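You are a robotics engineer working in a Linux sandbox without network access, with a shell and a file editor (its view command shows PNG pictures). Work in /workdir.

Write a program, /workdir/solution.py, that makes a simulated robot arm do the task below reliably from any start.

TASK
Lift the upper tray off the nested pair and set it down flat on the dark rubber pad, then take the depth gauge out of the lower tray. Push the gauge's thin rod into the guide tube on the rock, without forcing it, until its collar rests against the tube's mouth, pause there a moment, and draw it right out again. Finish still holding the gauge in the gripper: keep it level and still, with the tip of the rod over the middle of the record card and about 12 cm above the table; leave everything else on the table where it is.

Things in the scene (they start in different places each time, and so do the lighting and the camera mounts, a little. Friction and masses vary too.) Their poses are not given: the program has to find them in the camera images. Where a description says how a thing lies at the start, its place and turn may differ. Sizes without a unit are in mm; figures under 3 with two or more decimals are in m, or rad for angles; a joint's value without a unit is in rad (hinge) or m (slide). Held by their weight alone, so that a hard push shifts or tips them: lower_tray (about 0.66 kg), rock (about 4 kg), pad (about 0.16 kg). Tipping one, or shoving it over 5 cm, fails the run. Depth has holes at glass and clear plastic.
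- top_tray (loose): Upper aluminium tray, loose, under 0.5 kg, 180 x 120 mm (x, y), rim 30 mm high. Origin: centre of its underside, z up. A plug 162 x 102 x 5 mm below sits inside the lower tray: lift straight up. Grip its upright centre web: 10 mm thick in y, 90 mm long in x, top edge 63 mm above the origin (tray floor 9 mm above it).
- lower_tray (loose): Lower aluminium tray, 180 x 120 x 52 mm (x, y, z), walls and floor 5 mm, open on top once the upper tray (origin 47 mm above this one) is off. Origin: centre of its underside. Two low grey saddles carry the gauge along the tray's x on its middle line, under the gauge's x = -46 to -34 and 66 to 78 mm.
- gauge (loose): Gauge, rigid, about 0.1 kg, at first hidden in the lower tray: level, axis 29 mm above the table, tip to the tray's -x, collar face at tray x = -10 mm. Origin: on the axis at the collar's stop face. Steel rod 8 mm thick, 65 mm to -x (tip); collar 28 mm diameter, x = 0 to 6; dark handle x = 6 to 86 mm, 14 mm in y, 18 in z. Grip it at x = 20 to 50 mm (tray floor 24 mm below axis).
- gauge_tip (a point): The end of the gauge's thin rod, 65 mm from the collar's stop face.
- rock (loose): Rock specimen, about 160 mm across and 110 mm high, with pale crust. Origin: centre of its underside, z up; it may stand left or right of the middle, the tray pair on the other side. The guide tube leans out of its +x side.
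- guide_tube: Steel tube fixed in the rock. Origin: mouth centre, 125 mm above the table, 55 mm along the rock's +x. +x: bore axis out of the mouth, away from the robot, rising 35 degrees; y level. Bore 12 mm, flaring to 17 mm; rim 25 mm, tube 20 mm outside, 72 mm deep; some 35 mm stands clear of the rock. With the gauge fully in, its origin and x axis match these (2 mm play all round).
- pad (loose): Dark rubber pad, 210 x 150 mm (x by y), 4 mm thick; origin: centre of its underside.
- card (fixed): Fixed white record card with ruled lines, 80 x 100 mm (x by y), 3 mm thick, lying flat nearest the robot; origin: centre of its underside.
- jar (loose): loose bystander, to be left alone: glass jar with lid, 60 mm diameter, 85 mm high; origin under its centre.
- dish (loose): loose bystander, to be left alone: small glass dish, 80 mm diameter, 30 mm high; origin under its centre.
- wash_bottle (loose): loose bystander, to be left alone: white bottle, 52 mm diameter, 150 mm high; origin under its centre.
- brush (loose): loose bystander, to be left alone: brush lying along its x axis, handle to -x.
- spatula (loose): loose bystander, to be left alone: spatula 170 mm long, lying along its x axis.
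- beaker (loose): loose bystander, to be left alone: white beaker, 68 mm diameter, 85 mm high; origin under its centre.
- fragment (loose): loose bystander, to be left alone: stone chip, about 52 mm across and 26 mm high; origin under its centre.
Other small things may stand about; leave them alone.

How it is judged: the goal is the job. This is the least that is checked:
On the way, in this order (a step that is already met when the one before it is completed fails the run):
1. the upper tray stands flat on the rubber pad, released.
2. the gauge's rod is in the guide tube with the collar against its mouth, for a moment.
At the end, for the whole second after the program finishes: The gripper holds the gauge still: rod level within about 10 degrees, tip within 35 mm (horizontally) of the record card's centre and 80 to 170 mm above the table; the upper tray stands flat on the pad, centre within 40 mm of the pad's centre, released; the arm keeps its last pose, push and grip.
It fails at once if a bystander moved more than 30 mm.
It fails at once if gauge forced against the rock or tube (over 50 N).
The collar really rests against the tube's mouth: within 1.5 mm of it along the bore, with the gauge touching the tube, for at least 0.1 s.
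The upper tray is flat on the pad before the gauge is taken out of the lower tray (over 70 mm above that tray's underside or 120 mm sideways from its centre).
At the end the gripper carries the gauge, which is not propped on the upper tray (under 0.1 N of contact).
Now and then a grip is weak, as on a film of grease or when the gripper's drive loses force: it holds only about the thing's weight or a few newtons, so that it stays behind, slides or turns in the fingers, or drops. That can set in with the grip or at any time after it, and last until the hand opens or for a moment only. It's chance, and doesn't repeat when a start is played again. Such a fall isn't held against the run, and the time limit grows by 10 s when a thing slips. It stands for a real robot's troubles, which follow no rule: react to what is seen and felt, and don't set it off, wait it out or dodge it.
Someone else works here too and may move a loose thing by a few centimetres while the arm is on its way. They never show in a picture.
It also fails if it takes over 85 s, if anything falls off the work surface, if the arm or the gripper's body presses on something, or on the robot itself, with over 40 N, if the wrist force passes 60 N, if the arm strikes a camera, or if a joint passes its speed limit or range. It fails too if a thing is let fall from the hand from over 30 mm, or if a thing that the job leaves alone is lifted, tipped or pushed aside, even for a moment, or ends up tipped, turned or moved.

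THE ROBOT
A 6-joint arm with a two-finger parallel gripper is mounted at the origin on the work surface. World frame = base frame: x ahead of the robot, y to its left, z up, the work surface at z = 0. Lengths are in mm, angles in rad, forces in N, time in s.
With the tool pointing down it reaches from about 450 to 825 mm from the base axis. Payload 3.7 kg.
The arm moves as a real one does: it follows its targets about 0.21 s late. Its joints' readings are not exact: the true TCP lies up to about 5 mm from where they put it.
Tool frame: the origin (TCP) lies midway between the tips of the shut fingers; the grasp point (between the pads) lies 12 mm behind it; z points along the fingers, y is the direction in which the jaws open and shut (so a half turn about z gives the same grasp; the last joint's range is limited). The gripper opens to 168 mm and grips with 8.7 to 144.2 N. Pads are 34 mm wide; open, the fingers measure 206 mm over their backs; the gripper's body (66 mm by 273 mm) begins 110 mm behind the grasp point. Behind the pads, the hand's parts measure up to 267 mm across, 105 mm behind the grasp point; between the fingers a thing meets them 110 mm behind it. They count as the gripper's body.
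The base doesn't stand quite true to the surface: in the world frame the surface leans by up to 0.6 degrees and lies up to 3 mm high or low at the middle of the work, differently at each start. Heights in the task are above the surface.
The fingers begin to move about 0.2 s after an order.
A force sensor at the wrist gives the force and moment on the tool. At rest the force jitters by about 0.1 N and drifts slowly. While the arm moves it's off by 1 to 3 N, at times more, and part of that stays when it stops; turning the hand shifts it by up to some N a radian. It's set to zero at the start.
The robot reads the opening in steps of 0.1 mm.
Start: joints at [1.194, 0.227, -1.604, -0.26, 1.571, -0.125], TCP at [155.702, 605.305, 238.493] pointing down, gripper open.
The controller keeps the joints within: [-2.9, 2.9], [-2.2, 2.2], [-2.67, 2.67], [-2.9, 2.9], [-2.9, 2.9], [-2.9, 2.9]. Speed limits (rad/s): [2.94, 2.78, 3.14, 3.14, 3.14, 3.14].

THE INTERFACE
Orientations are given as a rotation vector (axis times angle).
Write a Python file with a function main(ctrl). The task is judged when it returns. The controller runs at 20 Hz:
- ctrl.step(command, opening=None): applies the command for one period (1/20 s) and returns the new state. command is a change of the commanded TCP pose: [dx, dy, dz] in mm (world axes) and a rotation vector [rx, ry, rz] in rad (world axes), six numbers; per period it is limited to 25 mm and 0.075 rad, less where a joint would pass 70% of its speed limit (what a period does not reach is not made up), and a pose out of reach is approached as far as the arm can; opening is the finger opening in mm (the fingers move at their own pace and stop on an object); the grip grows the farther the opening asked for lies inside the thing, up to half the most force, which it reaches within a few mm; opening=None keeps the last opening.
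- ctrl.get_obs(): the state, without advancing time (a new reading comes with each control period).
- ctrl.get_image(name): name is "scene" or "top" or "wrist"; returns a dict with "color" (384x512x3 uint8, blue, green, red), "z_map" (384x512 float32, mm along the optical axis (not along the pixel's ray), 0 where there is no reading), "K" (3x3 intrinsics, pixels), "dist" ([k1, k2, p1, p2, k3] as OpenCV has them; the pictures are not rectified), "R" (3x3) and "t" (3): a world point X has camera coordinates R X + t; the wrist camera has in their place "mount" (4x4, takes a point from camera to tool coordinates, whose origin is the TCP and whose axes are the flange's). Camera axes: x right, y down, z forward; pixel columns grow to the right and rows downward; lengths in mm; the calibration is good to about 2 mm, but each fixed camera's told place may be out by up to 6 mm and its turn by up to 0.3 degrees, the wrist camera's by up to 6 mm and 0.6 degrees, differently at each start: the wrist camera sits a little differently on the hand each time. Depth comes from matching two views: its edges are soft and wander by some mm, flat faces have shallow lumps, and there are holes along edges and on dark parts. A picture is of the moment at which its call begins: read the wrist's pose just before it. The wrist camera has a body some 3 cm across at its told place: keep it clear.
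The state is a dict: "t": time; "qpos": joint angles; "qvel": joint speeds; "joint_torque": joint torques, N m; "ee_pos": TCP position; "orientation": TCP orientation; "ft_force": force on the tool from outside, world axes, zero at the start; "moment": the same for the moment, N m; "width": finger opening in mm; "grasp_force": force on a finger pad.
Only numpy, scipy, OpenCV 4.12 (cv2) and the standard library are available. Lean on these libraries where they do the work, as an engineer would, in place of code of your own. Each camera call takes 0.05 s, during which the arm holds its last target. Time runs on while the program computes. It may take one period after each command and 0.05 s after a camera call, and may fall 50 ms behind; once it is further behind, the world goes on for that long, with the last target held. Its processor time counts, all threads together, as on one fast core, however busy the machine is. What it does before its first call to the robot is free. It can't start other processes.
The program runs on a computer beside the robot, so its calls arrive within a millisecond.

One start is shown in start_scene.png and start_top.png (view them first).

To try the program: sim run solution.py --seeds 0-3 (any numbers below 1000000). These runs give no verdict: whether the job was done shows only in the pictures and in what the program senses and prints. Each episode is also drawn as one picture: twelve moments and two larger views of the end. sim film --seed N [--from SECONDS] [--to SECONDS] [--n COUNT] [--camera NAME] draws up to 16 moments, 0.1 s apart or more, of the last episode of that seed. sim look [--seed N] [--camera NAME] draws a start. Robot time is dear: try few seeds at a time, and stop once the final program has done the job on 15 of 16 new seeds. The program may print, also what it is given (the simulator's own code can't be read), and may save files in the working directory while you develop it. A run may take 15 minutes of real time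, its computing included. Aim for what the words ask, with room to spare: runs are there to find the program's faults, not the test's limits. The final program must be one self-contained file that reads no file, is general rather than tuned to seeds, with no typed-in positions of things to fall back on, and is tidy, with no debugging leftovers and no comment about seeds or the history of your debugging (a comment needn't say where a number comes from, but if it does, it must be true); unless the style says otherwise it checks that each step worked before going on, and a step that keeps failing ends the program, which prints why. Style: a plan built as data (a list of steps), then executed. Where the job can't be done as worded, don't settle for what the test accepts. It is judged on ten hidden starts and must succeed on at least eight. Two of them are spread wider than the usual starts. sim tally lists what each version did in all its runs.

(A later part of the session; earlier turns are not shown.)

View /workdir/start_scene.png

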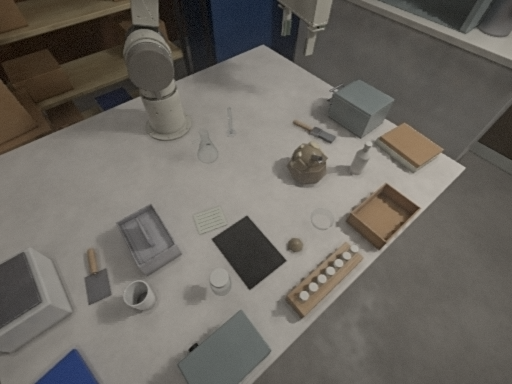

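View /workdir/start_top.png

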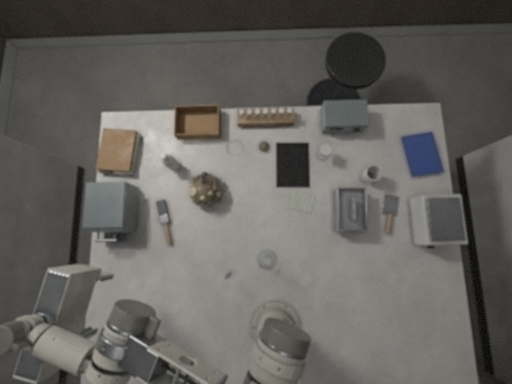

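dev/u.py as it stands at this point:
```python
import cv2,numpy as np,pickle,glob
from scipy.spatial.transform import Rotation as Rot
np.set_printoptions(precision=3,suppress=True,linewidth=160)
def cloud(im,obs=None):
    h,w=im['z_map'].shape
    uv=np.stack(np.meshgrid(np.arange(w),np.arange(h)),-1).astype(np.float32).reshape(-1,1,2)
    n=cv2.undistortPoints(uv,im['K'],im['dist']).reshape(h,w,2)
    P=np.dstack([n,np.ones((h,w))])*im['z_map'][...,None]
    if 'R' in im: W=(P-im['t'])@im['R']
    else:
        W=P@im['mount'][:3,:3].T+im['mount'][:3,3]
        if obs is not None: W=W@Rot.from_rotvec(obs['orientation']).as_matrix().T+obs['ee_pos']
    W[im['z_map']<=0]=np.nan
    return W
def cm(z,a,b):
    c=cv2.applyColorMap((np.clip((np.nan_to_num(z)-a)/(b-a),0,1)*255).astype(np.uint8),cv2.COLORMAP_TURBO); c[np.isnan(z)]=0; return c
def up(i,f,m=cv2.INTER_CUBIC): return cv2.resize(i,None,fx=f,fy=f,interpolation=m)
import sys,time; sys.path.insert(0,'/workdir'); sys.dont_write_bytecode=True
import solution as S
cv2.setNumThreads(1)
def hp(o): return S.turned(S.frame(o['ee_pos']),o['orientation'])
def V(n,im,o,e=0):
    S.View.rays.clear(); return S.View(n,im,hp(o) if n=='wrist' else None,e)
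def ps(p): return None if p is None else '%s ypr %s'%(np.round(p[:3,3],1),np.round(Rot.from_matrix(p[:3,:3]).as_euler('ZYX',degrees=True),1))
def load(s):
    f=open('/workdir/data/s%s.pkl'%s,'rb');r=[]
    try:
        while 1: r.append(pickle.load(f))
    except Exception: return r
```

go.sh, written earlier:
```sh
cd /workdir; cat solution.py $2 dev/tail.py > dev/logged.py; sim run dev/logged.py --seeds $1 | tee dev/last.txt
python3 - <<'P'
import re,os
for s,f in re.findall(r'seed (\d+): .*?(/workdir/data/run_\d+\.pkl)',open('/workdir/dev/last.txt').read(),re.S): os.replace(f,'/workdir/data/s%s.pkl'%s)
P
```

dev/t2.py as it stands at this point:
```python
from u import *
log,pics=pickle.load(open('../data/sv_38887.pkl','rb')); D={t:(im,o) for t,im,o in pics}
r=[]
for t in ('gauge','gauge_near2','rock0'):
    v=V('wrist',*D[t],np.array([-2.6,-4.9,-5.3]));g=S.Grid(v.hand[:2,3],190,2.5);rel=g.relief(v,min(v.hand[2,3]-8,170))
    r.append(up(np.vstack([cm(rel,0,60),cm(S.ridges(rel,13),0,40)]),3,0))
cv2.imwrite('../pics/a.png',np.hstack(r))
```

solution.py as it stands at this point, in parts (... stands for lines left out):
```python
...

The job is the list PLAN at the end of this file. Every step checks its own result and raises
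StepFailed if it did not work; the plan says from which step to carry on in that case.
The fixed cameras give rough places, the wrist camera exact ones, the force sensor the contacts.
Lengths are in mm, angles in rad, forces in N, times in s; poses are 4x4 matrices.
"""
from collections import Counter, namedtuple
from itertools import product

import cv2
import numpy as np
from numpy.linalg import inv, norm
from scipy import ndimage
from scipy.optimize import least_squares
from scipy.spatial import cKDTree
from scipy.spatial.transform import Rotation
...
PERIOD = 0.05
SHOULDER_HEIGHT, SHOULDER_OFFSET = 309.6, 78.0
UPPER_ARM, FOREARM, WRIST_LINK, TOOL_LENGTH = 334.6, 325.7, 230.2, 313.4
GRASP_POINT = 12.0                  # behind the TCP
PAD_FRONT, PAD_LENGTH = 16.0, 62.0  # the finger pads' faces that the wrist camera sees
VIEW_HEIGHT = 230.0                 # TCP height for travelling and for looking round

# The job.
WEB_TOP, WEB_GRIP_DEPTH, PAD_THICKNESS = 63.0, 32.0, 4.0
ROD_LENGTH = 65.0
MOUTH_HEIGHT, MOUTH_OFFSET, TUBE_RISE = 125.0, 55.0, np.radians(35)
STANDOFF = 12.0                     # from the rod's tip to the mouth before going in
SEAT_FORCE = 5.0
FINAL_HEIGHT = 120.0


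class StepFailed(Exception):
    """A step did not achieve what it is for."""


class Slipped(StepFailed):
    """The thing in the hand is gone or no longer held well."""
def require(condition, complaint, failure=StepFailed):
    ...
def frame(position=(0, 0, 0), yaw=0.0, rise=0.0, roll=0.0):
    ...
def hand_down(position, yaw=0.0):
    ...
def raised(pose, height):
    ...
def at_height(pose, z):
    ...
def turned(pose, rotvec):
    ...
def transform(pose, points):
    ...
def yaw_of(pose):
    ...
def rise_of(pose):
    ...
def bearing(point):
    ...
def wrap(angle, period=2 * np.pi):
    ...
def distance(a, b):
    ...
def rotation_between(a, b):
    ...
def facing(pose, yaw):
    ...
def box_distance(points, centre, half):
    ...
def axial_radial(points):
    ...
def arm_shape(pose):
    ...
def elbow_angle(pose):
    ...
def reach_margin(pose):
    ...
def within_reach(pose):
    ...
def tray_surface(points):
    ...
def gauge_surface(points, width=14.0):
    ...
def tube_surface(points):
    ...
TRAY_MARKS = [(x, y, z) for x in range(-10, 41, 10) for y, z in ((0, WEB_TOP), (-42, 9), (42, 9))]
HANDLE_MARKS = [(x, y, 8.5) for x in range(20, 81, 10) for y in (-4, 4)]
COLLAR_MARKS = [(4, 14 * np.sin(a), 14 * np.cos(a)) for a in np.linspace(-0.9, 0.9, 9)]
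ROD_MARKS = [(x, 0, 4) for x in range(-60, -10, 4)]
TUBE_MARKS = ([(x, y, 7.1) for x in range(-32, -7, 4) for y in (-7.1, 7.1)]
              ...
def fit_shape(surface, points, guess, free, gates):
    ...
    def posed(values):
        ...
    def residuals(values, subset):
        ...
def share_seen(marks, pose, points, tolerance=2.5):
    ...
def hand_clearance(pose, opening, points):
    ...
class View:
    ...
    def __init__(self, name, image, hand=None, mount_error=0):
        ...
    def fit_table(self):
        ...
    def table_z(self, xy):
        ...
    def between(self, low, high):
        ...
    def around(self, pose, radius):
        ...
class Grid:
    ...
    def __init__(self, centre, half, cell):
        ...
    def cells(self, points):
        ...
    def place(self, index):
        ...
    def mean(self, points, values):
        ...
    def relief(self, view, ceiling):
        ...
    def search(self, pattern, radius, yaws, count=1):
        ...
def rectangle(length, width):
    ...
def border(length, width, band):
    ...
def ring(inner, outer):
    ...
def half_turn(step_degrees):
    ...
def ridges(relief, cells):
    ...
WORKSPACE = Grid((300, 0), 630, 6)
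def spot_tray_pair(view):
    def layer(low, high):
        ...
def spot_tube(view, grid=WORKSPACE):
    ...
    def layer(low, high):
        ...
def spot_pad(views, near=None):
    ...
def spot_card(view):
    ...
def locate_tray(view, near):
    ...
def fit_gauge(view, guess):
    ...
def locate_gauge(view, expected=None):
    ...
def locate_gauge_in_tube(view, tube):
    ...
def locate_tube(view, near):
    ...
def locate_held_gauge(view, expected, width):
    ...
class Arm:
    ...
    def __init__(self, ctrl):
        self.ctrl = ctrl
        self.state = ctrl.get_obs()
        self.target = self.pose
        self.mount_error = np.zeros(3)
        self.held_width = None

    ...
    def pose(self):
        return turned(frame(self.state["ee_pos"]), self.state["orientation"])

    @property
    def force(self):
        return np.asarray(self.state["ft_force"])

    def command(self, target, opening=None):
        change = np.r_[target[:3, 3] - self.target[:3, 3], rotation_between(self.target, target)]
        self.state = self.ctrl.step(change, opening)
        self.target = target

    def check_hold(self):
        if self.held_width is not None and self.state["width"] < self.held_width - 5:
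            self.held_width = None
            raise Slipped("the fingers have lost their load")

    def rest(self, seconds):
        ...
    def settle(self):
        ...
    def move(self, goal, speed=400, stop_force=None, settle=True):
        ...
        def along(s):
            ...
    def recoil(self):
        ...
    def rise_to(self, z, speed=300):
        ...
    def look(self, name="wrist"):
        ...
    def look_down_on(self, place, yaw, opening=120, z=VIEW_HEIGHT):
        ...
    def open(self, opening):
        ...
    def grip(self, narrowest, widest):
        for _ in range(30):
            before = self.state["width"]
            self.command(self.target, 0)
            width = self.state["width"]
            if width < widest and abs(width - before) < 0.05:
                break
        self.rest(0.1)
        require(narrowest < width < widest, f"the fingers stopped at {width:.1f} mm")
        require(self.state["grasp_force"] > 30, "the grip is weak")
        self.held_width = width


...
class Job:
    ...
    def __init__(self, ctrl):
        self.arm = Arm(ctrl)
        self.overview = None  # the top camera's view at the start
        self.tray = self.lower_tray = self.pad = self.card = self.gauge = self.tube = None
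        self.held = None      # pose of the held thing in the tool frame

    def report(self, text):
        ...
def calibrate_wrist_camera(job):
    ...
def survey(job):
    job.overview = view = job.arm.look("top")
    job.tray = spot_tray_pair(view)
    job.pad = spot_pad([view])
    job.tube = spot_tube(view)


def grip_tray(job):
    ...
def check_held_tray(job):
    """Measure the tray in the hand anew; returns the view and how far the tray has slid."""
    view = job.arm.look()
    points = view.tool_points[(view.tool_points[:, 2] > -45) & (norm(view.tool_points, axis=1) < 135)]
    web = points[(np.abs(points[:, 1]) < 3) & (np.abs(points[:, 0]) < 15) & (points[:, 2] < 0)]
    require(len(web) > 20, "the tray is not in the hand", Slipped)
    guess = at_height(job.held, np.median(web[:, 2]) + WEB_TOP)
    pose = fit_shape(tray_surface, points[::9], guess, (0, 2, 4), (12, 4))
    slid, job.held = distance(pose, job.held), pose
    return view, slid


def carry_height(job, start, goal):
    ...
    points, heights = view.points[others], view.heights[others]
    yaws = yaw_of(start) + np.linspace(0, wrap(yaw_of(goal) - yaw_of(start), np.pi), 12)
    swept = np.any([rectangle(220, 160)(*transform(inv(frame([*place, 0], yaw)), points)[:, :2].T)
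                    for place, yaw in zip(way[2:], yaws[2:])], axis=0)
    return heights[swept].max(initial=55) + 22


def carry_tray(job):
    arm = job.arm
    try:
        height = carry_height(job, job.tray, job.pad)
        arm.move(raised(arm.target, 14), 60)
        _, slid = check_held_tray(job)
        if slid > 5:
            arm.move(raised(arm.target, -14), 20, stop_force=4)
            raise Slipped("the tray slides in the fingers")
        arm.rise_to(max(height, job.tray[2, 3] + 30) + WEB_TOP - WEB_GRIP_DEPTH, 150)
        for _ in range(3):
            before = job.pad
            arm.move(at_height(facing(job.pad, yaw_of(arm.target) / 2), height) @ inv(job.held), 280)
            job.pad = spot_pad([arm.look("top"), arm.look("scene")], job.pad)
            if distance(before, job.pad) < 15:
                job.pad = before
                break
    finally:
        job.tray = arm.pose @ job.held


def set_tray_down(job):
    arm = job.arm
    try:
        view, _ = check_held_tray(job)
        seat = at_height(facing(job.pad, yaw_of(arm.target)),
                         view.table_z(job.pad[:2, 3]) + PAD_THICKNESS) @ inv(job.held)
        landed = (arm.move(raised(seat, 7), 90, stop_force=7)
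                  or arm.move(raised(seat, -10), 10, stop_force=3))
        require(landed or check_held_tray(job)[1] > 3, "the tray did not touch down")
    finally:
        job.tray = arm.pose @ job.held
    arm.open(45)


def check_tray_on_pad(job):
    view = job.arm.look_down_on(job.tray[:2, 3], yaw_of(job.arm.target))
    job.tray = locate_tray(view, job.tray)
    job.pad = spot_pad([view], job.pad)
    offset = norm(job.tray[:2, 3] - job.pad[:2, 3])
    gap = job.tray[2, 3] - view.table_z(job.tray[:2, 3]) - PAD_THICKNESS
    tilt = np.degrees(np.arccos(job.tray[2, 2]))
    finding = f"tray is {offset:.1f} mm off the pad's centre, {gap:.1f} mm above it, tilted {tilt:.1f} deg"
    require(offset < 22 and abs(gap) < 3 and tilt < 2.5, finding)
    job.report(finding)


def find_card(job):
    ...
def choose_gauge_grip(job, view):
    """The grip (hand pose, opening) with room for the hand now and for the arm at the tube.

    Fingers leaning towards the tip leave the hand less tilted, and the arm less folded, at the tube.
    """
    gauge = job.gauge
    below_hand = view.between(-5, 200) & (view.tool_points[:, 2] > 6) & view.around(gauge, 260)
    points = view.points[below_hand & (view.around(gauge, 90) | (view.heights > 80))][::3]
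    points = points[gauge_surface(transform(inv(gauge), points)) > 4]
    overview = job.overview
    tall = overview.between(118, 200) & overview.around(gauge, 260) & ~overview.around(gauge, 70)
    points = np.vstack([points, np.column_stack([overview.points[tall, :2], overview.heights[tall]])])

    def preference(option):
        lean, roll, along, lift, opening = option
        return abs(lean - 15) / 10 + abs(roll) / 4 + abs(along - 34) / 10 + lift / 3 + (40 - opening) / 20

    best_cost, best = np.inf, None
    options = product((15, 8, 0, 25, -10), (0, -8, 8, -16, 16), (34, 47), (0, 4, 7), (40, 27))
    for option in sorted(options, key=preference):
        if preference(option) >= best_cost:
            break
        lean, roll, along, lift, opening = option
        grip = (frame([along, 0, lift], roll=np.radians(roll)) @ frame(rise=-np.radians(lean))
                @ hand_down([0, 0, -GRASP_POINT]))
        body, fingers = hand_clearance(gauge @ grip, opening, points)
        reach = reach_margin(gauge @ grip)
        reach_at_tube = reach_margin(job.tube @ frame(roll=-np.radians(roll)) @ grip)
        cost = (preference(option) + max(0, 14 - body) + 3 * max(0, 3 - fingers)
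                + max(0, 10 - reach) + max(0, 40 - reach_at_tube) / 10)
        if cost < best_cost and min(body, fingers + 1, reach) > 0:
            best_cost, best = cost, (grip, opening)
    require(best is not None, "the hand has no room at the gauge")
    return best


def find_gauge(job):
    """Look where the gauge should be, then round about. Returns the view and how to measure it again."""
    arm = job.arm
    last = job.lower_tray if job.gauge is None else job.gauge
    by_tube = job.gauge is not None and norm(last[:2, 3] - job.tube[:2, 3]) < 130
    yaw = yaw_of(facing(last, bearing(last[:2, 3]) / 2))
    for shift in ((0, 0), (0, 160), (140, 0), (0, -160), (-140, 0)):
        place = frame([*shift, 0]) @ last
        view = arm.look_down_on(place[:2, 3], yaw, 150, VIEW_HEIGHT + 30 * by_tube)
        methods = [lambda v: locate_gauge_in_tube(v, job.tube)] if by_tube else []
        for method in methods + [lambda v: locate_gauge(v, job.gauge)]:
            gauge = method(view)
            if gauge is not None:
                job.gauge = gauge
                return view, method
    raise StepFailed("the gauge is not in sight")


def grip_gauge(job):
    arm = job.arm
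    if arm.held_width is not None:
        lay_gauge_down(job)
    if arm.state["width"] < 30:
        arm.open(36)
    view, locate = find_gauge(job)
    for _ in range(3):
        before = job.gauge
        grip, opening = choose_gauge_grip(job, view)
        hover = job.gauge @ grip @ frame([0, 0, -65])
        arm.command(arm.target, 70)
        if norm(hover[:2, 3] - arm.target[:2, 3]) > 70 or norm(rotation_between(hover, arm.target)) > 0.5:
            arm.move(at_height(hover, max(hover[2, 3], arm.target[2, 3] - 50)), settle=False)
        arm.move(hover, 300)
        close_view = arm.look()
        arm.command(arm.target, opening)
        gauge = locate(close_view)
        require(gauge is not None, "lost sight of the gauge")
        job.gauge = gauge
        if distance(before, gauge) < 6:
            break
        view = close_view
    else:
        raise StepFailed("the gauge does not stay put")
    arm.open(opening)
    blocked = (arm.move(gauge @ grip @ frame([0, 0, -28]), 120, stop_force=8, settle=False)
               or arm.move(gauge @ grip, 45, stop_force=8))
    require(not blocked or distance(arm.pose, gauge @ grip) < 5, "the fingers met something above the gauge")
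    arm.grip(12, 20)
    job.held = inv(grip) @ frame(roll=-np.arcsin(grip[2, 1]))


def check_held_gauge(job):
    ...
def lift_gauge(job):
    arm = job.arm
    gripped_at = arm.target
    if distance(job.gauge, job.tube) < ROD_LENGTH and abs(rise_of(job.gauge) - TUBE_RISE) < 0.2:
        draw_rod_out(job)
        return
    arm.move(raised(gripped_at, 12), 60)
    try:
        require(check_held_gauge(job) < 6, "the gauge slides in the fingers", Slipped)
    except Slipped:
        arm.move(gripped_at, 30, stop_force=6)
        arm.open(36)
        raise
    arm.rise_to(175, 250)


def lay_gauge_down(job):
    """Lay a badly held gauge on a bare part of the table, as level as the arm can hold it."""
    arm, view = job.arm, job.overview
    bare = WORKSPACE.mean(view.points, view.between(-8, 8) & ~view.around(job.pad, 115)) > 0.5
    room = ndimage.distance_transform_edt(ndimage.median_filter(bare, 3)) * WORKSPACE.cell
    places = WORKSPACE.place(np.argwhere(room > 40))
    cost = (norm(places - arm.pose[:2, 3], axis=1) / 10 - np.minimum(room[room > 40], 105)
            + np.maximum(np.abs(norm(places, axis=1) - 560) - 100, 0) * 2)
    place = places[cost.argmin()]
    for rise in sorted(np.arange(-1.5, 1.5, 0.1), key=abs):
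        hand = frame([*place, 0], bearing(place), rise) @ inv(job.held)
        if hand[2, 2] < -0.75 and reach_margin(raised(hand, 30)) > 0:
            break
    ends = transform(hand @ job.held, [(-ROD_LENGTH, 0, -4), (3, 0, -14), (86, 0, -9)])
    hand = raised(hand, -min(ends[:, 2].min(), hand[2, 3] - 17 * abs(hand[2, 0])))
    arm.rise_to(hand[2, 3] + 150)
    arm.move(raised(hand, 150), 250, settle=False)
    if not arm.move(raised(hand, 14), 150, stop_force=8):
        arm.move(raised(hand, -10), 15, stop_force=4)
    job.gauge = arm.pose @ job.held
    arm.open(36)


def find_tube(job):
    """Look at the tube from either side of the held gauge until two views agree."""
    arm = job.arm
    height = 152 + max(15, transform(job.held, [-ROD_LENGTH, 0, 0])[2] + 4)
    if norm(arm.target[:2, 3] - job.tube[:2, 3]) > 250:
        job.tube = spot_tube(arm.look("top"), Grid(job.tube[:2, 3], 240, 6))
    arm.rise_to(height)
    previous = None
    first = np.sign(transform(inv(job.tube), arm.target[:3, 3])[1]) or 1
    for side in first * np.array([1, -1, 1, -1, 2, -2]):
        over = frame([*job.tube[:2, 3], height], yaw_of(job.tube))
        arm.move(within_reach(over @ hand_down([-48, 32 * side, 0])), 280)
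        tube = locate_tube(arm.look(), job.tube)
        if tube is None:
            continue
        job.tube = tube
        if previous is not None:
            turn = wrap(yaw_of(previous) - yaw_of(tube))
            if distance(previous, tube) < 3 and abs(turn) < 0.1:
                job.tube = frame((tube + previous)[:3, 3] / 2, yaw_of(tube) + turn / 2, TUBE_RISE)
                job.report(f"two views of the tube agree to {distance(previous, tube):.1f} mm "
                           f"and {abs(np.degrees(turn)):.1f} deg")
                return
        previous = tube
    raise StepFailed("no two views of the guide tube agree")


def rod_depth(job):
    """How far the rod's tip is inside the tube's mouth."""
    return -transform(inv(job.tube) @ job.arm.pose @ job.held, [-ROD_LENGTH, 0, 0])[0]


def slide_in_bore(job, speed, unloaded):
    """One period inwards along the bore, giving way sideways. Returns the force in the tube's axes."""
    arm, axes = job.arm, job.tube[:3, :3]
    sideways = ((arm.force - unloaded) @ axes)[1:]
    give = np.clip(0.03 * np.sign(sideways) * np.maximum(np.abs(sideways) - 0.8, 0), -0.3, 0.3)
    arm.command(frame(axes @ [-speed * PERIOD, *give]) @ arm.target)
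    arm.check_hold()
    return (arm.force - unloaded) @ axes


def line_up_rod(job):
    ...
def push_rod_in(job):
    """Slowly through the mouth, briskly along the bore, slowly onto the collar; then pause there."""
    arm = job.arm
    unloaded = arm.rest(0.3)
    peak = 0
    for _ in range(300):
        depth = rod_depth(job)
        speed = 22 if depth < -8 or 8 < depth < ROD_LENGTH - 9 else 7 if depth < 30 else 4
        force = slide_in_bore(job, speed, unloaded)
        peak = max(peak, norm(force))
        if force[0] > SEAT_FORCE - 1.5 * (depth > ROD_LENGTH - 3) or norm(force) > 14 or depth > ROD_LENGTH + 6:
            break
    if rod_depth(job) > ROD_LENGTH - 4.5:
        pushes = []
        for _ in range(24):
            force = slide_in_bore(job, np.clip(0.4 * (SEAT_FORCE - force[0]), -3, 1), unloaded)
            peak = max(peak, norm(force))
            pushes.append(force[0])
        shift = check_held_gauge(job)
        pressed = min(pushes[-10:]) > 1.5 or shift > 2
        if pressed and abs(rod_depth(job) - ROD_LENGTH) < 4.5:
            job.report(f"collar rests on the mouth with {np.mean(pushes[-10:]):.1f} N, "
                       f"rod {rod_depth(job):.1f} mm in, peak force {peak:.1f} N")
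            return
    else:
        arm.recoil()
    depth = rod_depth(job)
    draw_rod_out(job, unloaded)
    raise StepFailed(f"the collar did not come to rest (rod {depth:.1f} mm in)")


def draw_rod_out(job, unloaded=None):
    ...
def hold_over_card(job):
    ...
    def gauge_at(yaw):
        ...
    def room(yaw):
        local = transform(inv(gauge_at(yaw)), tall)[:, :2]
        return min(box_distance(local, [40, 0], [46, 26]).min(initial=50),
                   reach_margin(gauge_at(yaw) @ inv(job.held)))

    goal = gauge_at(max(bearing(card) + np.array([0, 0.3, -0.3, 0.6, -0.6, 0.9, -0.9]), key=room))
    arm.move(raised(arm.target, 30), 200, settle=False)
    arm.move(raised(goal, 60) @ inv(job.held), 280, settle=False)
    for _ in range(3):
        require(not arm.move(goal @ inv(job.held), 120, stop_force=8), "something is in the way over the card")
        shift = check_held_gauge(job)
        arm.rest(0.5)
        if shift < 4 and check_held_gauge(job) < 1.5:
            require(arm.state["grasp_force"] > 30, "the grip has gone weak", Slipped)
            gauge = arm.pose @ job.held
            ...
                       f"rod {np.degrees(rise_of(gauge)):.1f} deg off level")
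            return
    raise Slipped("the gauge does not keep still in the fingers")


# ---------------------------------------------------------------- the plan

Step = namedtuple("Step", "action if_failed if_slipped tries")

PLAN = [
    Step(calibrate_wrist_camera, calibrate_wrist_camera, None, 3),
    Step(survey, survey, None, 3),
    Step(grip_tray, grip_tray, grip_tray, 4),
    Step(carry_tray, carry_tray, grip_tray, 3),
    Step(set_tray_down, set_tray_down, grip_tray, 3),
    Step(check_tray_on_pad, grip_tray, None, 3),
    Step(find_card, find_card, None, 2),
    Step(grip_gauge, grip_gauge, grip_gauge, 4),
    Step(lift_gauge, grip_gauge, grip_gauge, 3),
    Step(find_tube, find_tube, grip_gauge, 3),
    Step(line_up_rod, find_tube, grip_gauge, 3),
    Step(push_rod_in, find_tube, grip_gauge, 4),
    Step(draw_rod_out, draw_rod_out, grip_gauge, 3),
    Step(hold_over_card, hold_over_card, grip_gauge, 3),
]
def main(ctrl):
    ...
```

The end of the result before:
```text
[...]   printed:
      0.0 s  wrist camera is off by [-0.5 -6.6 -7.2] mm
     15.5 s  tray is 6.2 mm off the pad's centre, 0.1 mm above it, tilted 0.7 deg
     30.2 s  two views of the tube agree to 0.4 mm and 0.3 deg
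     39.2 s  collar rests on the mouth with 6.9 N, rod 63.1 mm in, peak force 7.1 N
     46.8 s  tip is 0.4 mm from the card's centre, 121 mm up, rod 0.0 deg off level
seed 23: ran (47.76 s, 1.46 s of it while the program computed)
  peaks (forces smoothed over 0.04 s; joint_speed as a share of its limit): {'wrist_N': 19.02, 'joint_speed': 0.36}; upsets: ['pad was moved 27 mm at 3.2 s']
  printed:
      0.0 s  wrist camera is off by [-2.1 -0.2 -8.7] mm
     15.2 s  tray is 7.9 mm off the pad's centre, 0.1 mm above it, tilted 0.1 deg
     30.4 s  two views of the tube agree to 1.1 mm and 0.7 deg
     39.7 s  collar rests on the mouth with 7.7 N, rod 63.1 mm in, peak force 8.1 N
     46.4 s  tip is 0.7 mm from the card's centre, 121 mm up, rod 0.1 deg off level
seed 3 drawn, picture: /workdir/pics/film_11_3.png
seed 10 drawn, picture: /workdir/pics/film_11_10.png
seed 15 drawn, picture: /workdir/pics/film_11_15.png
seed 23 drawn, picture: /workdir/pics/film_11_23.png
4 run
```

```bash
cd /workdir/dev; cat > st.py <<'E'
from u import *
for s in sys.argv[1:]:
    L=load(s); reps=[r for r in L if r[0]=='rep']; e=reps[1][4]
    im=[r for r in L if r[0]=='img' and 'find_card' in r[4]][0]; v=V('wrist',im[2],im[3],e)
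    st=[r[3] for r in L if r[0]=='step']; f=[np.linalg.norm(o['ft_force']) for o in st]; t=st[int(np.argmax(f))]['t']
    g=[r for r in reps if r[1]=='done: grip gauge'][0]; o=[o for o in st if o['t']<=g[2]][-1]
    im=[r for r in L if r[0]=='img' and 'find_gauge' in r[4]][0]; w=V('wrist',im[2],im[3],e)
    tp=V('top',[r for r in L if r[0]=='img' and r[1]=='top'][0][2],None)
    print(s,'table z %.1f'%v.table_z(np.array([560,0])),'card %.2f'%S.spot_card(v)[0],'peak in',[r[1] for r in reps if r[2]>=t][0],'| grip',ps(np.linalg.inv(g[3]['gauge'])@hp(o)),
      'body gap %.0f %.0f'%(S.hand_clearance(hp(o),14,w.points[w.between(20,170)])[0],S.hand_clearance(hp(o),14,tp.points[tp.between(20,170)])[0]),'q3min %.2f'%min(o['qpos'][2] for o in st))
E
python3 st.py 0 1 3 10 15 23
```

View /workdir/pics/film_11_23.png

```text
0 table z 3.5 card 0.80 peak in done: set tray down | grip [ 30.9   0.5 -11. ] ypr [ -0.   14.9 180. ] body gap 69 33 q3min -2.15
1 table z 1.5 card 0.81 peak in done: set tray down | grip [ 30.   -1.3 -11.6] ypr [ -0.2  15.  179.9] body gap 38 39 q3min -1.91
3 table z -2.8 card 0.83 peak in done: set tray down | grip [ 30.8  -0.3 -11.5] ypr [ -0.  15. 180.] body gap 70 30 q3min -2.29
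10 table z 1.8 card 0.83 peak in done: set tray down | grip [ 42.    0.2 -10.3] ypr [ -0.   24.9 180. ] body gap 22 30 q3min -2.07
15 table z -2.7 card 0.80 peak in done: set tray down | grip [ 30.8   0.5 -10.6] ypr [  0.   14.9 180. ] body gap 71 33 q3min -2.07
23 table z 3.8 card 0.83 peak in done: set tray down | grip [ 32.5   2.1 -10.9] ypr [   1.1    7.8 -171.9] body gap 11 12 q3min -2.46
```

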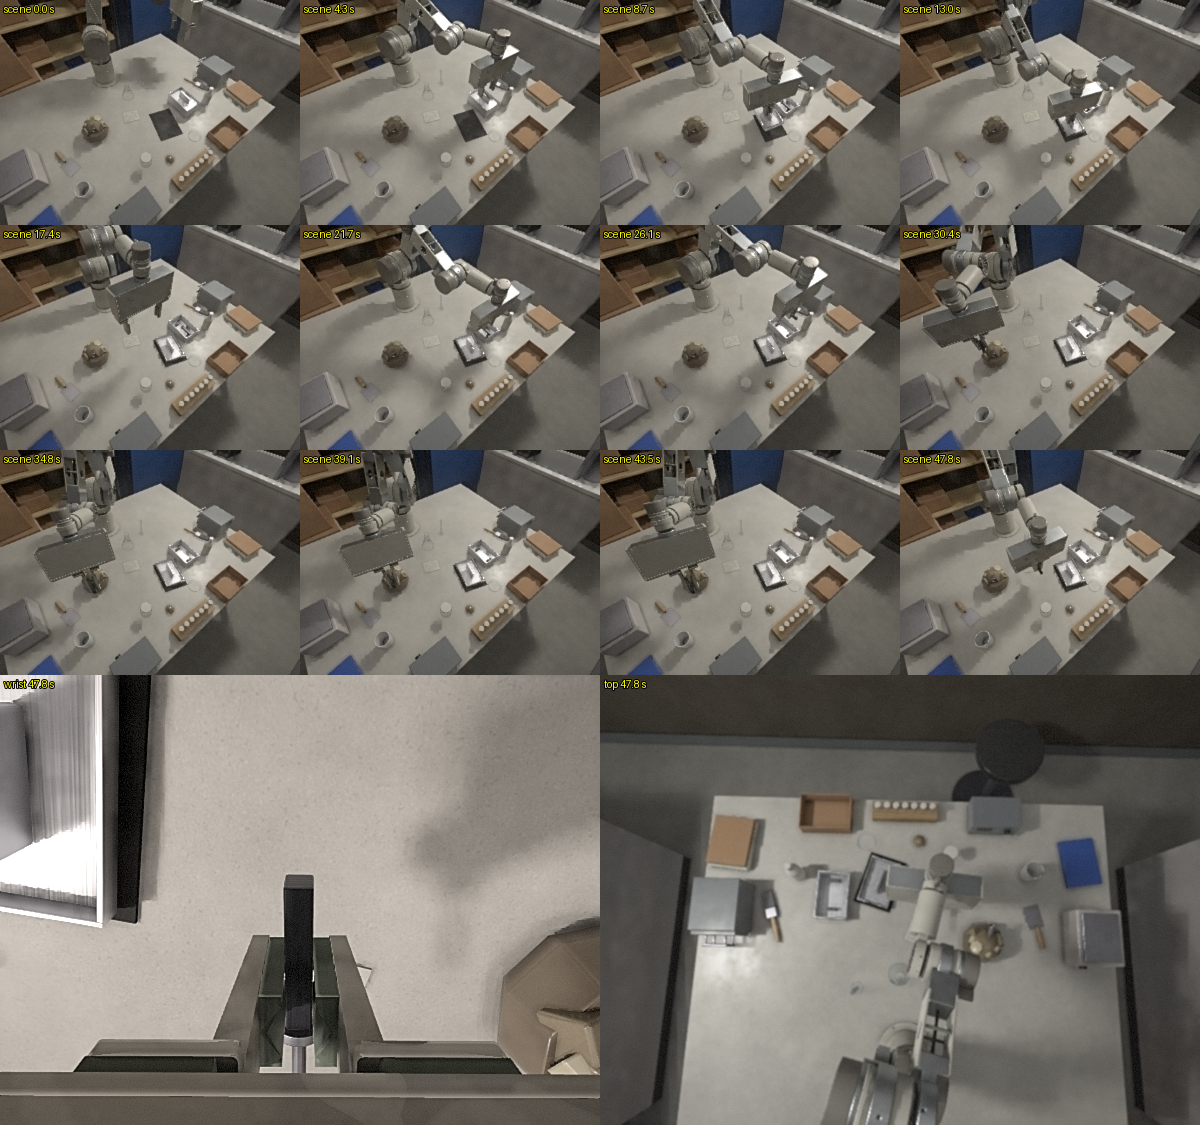

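```bash
cd /workdir; python3 - <<'E'
s=open('solution.py').read()
def rep(a,b):
    global s
    assert s.count(a)==1,(s.count(a),a); s=s.replace(a,b)
def block(a,b,new):
    global s
    i=s.index(a); j=s.index(b,i) if b else len(s); s=s[:i]+new+s[j:]
rep("from itertools import product","from contextlib import suppress\nfrom itertools import product")
rep("FINAL_HEIGHT = 120.0\n","FINAL_HEIGHT = 120.0\nLAST_REGRIP_TIME = 62.0             # later than this a fresh grip would not fit in the time allowed\n")
rep("        self.held_width = None\n\n    @property","        self.holding = False\n\n    @property")
rep('''        if self.held_width is not None and self.state["width"] < self.held_width - 5:
            self.held_width = None''','''        if self.holding and self.state["width"] < 4:
            self.holding = False''')
rep("        self.held_width = None\n        for","        self.holding = False\n        for")
rep("self.held_width = width","self.holding = True")
rep('require(self.state["grasp_force"] > 30, "the grip is weak")','require(self.grip_is_firm, "the grip is weak")')
rep("    def command(self","""    @property
    def grip_is_firm(self):
        return self.state["grasp_force"] > 30

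    def command(self""")
rep("        self.held = None      # pose of the held thing in the tool frame\n","""        self.held = None      # pose of the held thing in the tool frame
        self.sounded = False  # the collar has rested on the tube's mouth
""")
rep("    job.pad = spot_pad([view])\n","    job.pad = spot_pad([view, job.arm.look(\"scene\")], spot_pad([view]))\n")
rep('''    require(len(web) > 20, "the tray is not in the hand", Slipped)
    guess = at_height(job.held, np.median(web[:, 2]) + WEB_TOP)
''','''    guess = at_height(job.held, WEB_TOP + (np.median(web[:, 2]) if len(web) > 20 else 0))
''')
block("def carry_tray(job)","def check_tray_on_pad",'''def lift_tray(job):
    arm = job.arm
    arm.move(raised(arm.target, 14), 60)
    if check_held_tray(job)[1] > 5:
        arm.move(raised(arm.target, -14), 20, stop_force=4)
        raise Slipped("the tray slides in the fingers")


def pad_has_moved(job):
    """Ask the fixed cameras, since the tray hides the pad from the wrist camera."""
    with suppress(StepFailed):
        pad = spot_pad([job.arm.look("top"), job.arm.look("scene")], job.pad)
        if distance(pad, job.pad) > 12:
            job.report(f"the pad has moved by {distance(pad, job.pad):.0f} mm")
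            job.pad = pad
            return True
    return False


def carry_tray(job):
    arm = job.arm
    pad_has_moved(job)
    height = carry_height(job, job.tray, job.pad)
    arm.rise_to(max(height, job.tray[2, 3] + 30) + job.held[2, 3], 150)
    for _ in range(3):
        arm.move(at_height(facing(job.pad, yaw_of(arm.target) / 2), height) @ inv(job.held), 280)
        if not pad_has_moved(job):
            return
    raise StepFailed("the pad does not stay put")


def set_tray_down(job):
    arm = job.arm
    above = arm.target
    view, _ = check_held_tray(job)
    seat = at_height(facing(job.pad, yaw_of(above)), view.table_z(job.pad[:2, 3]) + PAD_THICKNESS)
    hand = seat @ inv(job.held)
    if not arm.move(raised(hand, 4), 80, stop_force=7):
        arm.move(raised(hand, -7), 5, stop_force=2.5)
    check_held_tray(job)
    gap = (arm.pose @ job.held - seat)[2, 3]
    if gap > 8:
        arm.move(above, 80)
        raise StepFailed(f"the tray stopped {gap:.0f} mm above the pad")
    arm.open(45)


''')
rep('''    gauge = job.gauge
    below_hand''','''    gauge = job.gauge
    twist = arm_shape(hand_down(gauge[:3, 3], yaw_of(gauge)))[2]
    skew = np.clip(twist, -2.72, 2.72) - twist  # past joint 6's range the closing fingers turn the gauge
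    below_hand''')
rep("frame([along, 0, lift], roll=np.radians(roll)) @","frame([along, 0, lift], skew, roll=np.radians(roll)) @")
rep('''        grip = (frame([along, 0, lift], skew, roll=np.radians(roll)) @ frame(rise=-np.radians(lean))
                @ hand_down([0, 0, -GRASP_POINT]))
''','''        leaning = frame(rise=-np.radians(lean)) @ hand_down([0, 0, -GRASP_POINT])
        grip = frame([along, 0, lift], skew, roll=np.radians(roll)) @ leaning
        squared = frame([along, 0, lift]) @ leaning
''')
rep("reach_margin(job.tube @ frame(roll=-np.radians(roll)) @ grip)","reach_margin(job.tube @ squared)")
rep("cost, (grip, opening)","cost, (grip, opening, inv(squared))")
rep('''    """The grip (hand pose, opening) with room for the hand now and for the arm at the tube.

''','''    """The grip with room for the hand now and for the arm at the tube.

    Returns the hand's pose on the gauge, the opening, and the gauge's pose in the shut hand.
''')
rep("grip, opening = choose","grip, opening, held = choose")
rep("job.held = inv(grip) @ frame(roll=-np.arcsin(grip[2, 1]))","job.held = held")
rep('''    if arm.held_width is not None:
        lay_gauge_down(job)
''','''    if arm.holding and not (rod_is_in_tube(job) and rod_depth(job) > 25):
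        lay_gauge_down(job)
''')
rep('''    if distance(job.gauge, job.tube) < ROD_LENGTH and abs(rise_of(job.gauge) - TUBE_RISE) < 0.2:
        draw_rod_out(job)
        return
''','')
rep('''    arm.rise_to(hand[2, 3] + 150)
''','''    if rod_is_in_tube(job):
        arm.move(frame(job.tube[:3, 0] * (rod_depth(job) + STANDOFF)) @ arm.target, 40)
    clear = raised(hand, 150)
    arm.rise_to(max(clear[2, 3], height_over_rock(job)))
''')
rep("arm.move(raised(hand, 150), 250","arm.move(clear, 250")
rep("    height = 152 + max(15, transform(job.held, [-ROD_LENGTH, 0, 0])[2] + 4)\n","    height = height_over_rock(job)\n")
rep("def lay_gauge_down(job)",'''def height_over_rock(job):
    """TCP height at which the held gauge passes over the tube with the hand pointing down."""
    return MOUTH_HEIGHT + 30 + max(12, transform(job.held, [-ROD_LENGTH, 0, 0])[2])


def lay_gauge_down(job)''')
rep("    arm.rise_to(175, 250)\n","    arm.rise_to(height_over_rock(job), 250)\n")
rep('''        job.tube = spot_tube(arm.look("top"), Grid(job.tube[:2, 3], 240, 6))
''','''        with suppress(StepFailed):  # the arm may hide the rock
            tube = spot_tube(arm.look("top"), Grid(job.tube[:2, 3], 240, 6))
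            if distance(tube, job.tube) < 80 and abs(wrap(yaw_of(tube) - yaw_of(job.tube))) < 0.5:
                job.tube = tube
''')
rep("def slide_in_bore(",'''def rod_is_in_tube(job):
    gauge = inv(job.tube) @ job.arm.pose @ job.held
    return gauge[0, 0] > 0.95 and norm(gauge[1:3, 3]) < 15 and -STANDOFF / 2 < rod_depth(job) < ROD_LENGTH + 30


def slide_in_bore(''')
rep('''peak force {peak:.1f} N")
''','''peak force {peak:.1f} N")
            job.sounded = True
            require(shift < 3 and arm.grip_is_firm, "the grip gave way under the push", Slipped)
''')
rep('''            require(arm.state["grasp_force"] > 30, "the grip has gone weak", Slipped)
''','''            require(arm.grip_is_firm or arm.state["t"] > LAST_REGRIP_TIME, "the grip has gone weak", Slipped)
''')
block("Step = namedtuple",None,'''def always(job):
    return True


def not_sounded(job):
    return not job.sounded


def gauge_still_rests(job):
    return distance(job.arm.pose @ job.held, job.gauge) < 20


# moves: the thing in the hand, whose last place is noted if the step fails.
# if_failed, if_slipped: the step to carry on from. when: whether the step is needed.
Step = namedtuple("Step", "name action moves if_failed if_slipped when", defaults=(None, always))
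TRIES = 4

PLAN = [
    Step("calibrate", calibrate_wrist_camera, None, "calibrate"),
    Step("survey", survey, None, "survey"),
    Step("grip tray", grip_tray, None, "grip tray"),
    Step("lift tray", lift_tray, "tray", "grip tray", "grip tray"),
    Step("carry tray", carry_tray, "tray", "carry tray", "grip tray"),
    Step("set tray down", set_tray_down, "tray", "carry tray", "grip tray"),
    Step("check tray", check_tray_on_pad, None, "grip tray"),
    Step("find card", find_card, None, "find card"),
    Step("grip gauge", grip_gauge, None, "grip gauge", "grip gauge"),
    Step("free gauge left in tube", draw_rod_out, "gauge", "grip gauge", "grip gauge", rod_is_in_tube),
    Step("lift gauge", lift_gauge, "gauge", "grip gauge", "grip gauge", gauge_still_rests),
    Step("find tube", find_tube, "gauge", "find tube", "grip gauge", not_sounded),
    Step("line up rod", line_up_rod, "gauge", "find tube", "grip gauge", not_sounded),
    Step("push rod in", push_rod_in, "gauge", "free gauge left in tube", "grip gauge", not_sounded),
    Step("draw rod out", draw_rod_out, "gauge", "draw rod out", "grip gauge", rod_is_in_tube),
    Step("hold over card", hold_over_card, "gauge", "hold over card", "grip gauge"),
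]


def main(ctrl):
    cv2.setNumThreads(1)
    job = Job(ctrl)
    names = [step.name for step in PLAN]
    failures = Counter()
    index = 0
    while index < len(PLAN):
        step = PLAN[index]
        try:
            if step.when(job):
                step.action(job)
                job.report(f"done: {step.name}")
            index += 1
        except StepFailed as failure:
            job.report(f"FAILED: {step.name}: {failure}")
            failures[step.name] += 1
            if failures[step.name] == TRIES:
                job.report(f"giving up: '{step.name}' failed {TRIES} times")
                return
            if step.moves:
                setattr(job, step.moves, job.arm.pose @ job.held)
            index = names.index(step.if_slipped if isinstance(failure, Slipped) else step.if_failed)
''')
# lift only straight after a fresh grip outside the tube
rep('''def gauge_still_rests(job):
    return distance(job.arm.pose @ job.held, job.gauge) < 20
''','''def just_gripped(job):
    return distance(job.arm.target, job.gripped_at) < 1
''')
rep("gauge_still_rests),","just_gripped),")
rep("    job.held = held\n","    job.held, job.gripped_at = held, arm.target\n")
rep("    gripped_at = arm.target\n    arm.move(raised(gripped_at, 12), 60)","    arm.move(raised(job.gripped_at, 12), 60)")
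rep("arm.move(gripped_at, 30","arm.move(job.gripped_at, 30")
rep("        self.overview = None  # the","        self.overview = None    # the")
rep("        self.held = None      #","        self.gripped_at = None  # the hand's pose when it last closed on the gauge\n        self.held = None        #")
rep("        self.sounded = False  #","        self.sounded = False    #")
rep('''    view = job.arm.look_down_on(job.tray[:2, 3], yaw_of(job.arm.target))
    job.tray = locate_tray(view, job.tray)''','''    view = job.arm.look_down_on(job.pad[:2, 3], yaw_of(job.arm.target))
    job.tray = job.pad
    job.tray = locate_tray(view, job.tray)''')
rep("    job.tray = job.pad\n","")
rep("    arm.open(45)\n","    arm.open(45)\n    job.tray = seat\n")
open('solution.py','w').write(s)
E
cat > dev/inj.py <<'E'


def _inject(events):
    """events: (function name, periods after entry). Opens the fingers for a moment, then shuts them."""
    import traceback
    old=Arm.command; n=Counter(); st={'k':0}
    def command(self,target,opening=None):
        names={f.name for f in traceback.extract_stack(limit=6)}
        for f in {e[0] for e in events}&names:
            n[f]+=1
            for e in events:
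                if e[:2]==(f,n[f]): st['k']=e[2]; print('INJECT',e,self.state['t'])
        if st['k']:
            st['k']-=1
            if opening is None: opening=17 if st['k'] else 0
            else: st['k']=0
        old(self,target,opening)
    Arm.command=command
E
(cat dev/inj.py; echo "_inject([('carry_tray',22,9),('draw_rod_out',20,45)])") > dev/i1.py
(cat dev/inj.py; echo "_inject([('find_tube',25,8)])") > dev/i2.py
bash dev/go.sh 4 dev/i1.py | grep -v "data/run";bash dev/go.sh 5 dev/i2.py | grep -v "data/run"
```

```text
seed 4: ran (68.57 s, 1.87 s of it while the program computed)
  peaks (forces smoothed over 0.04 s; joint_speed as a share of its limit): {'wrist_N': 7.06, 'joint_speed': 0.45}
  printed:
      0.0 s  wrist camera is off by [ 0.8 -0.7  0.7] mm
      0.0 s  done: calibrate
      0.2 s  done: survey
      6.0 s  done: grip tray
      6.8 s  done: lift tray
    INJECT ('carry_tray', 22, 9) 7.9583
      8.7 s  FAILED: carry tray: the fingers have lost their load
     16.1 s  done: grip tray
     16.9 s  done: lift tray
     19.9 s  done: carry tray
     23.4 s  done: set tray down
     25.6 s  tray is 5.1 mm off the pad's centre, 0.0 mm above it, tilted 0.4 deg
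     25.6 s  done: check tray
     27.6 s  done: find card
     34.6 s  done: grip gauge
     36.3 s  done: lift gauge
     40.2 s  two views of the tube agree to 0.5 mm and 1.1 deg
     40.2 s  done: find tube
     42.3 s  done: line up rod
     49.4 s  collar rests on the mouth with 6.2 N, rod 63.3 mm in, peak force 7.7 N
     49.4 s  done: push rod in
    INJECT ('draw_rod_out', 20, 45) 50.3667
     52.7 s  FAILED: draw rod out: the gauge is not where it should be in the hand
     52.9 s  FAILED: grip gauge: the fingers have lost their load
     59.9 s  done: grip gauge
     63.0 s  done: free gauge left in tube
     67.2 s  tip is 0.5 mm from the card's centre, 121 mm up, rod 0.0 deg off level
     67.2 s  done: hold over card
seed 4 drawn, picture: /workdir/pics/film_12_4.png
1 run
seed 5: ran (61.77 s, 1.82 s of it while the program computed)
  peaks (forces smoothed over 0.04 s; joint_speed as a share of its limit): {'wrist_N': 6.96, 'joint_speed': 0.37}
  printed:
      0.0 s  wrist camera is off by [ 3.8  0.5 -0.9] mm
      0.0 s  done: calibrate
      0.3 s  done: survey
      8.3 s  done: grip tray
      9.2 s  done: lift tray
     12.1 s  done: carry tray
     15.5 s  done: set tray down
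     17.4 s  tray is 5.3 mm off the pad's centre, 0.0 mm above it, tilted 0.6 deg
     17.4 s  done: check tray
     19.2 s  done: find card
     26.2 s  done: grip gauge
     28.0 s  done: lift gauge
    INJECT ('find_tube', 25, 8) 29.25
     29.9 s  FAILED: find tube: the fingers have lost their load
     39.6 s  done: grip gauge
     41.3 s  done: lift gauge
     44.4 s  two views of the tube agree to 1.0 mm and 1.0 deg
     44.4 s  done: find tube
     46.5 s  done: line up rod
     53.6 s  collar rests on the mouth with 7.0 N, rod 63.4 mm in, peak force 7.3 N
     53.6 s  done: push rod in
     56.8 s  done: draw rod out
     60.4 s  tip is 1.1 mm from the card's centre, 120 mm up, rod 0.1 deg off level
     60.4 s  done: hold over card
seed 5 drawn, picture: /workdir/pics/film_13_5.png
1 run
```

View /workdir/pics/film_12_4.png

```bash
cd /workdir/dev; cat > ims.py <<'E'
from u import *
r=[]
for spec in sys.argv[1:]:
    s,a,b=spec.split(':')
    for x in load(s):
        if x[0]=='img' and x[1]=='wrist' and float(a)<=x[3]['t']<=float(b):
            c=x[2]['color'].copy(); cv2.putText(c,'%s %.1f %s'%(s,x[3]['t'],x[4][-1]),(5,20),0,.6,(0,255,255),1); r.append(c)
while len(r)%4: r.append(r[0]*0)
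cv2.imwrite('../pics/a.png',np.vstack([np.hstack(r[i:i+4]) for i in range(0,len(r),4)]))
E
python3 ims.py 4:8.7:17 4:52:63.1 5:29.9:41
```

View /workdir/pics/a.png

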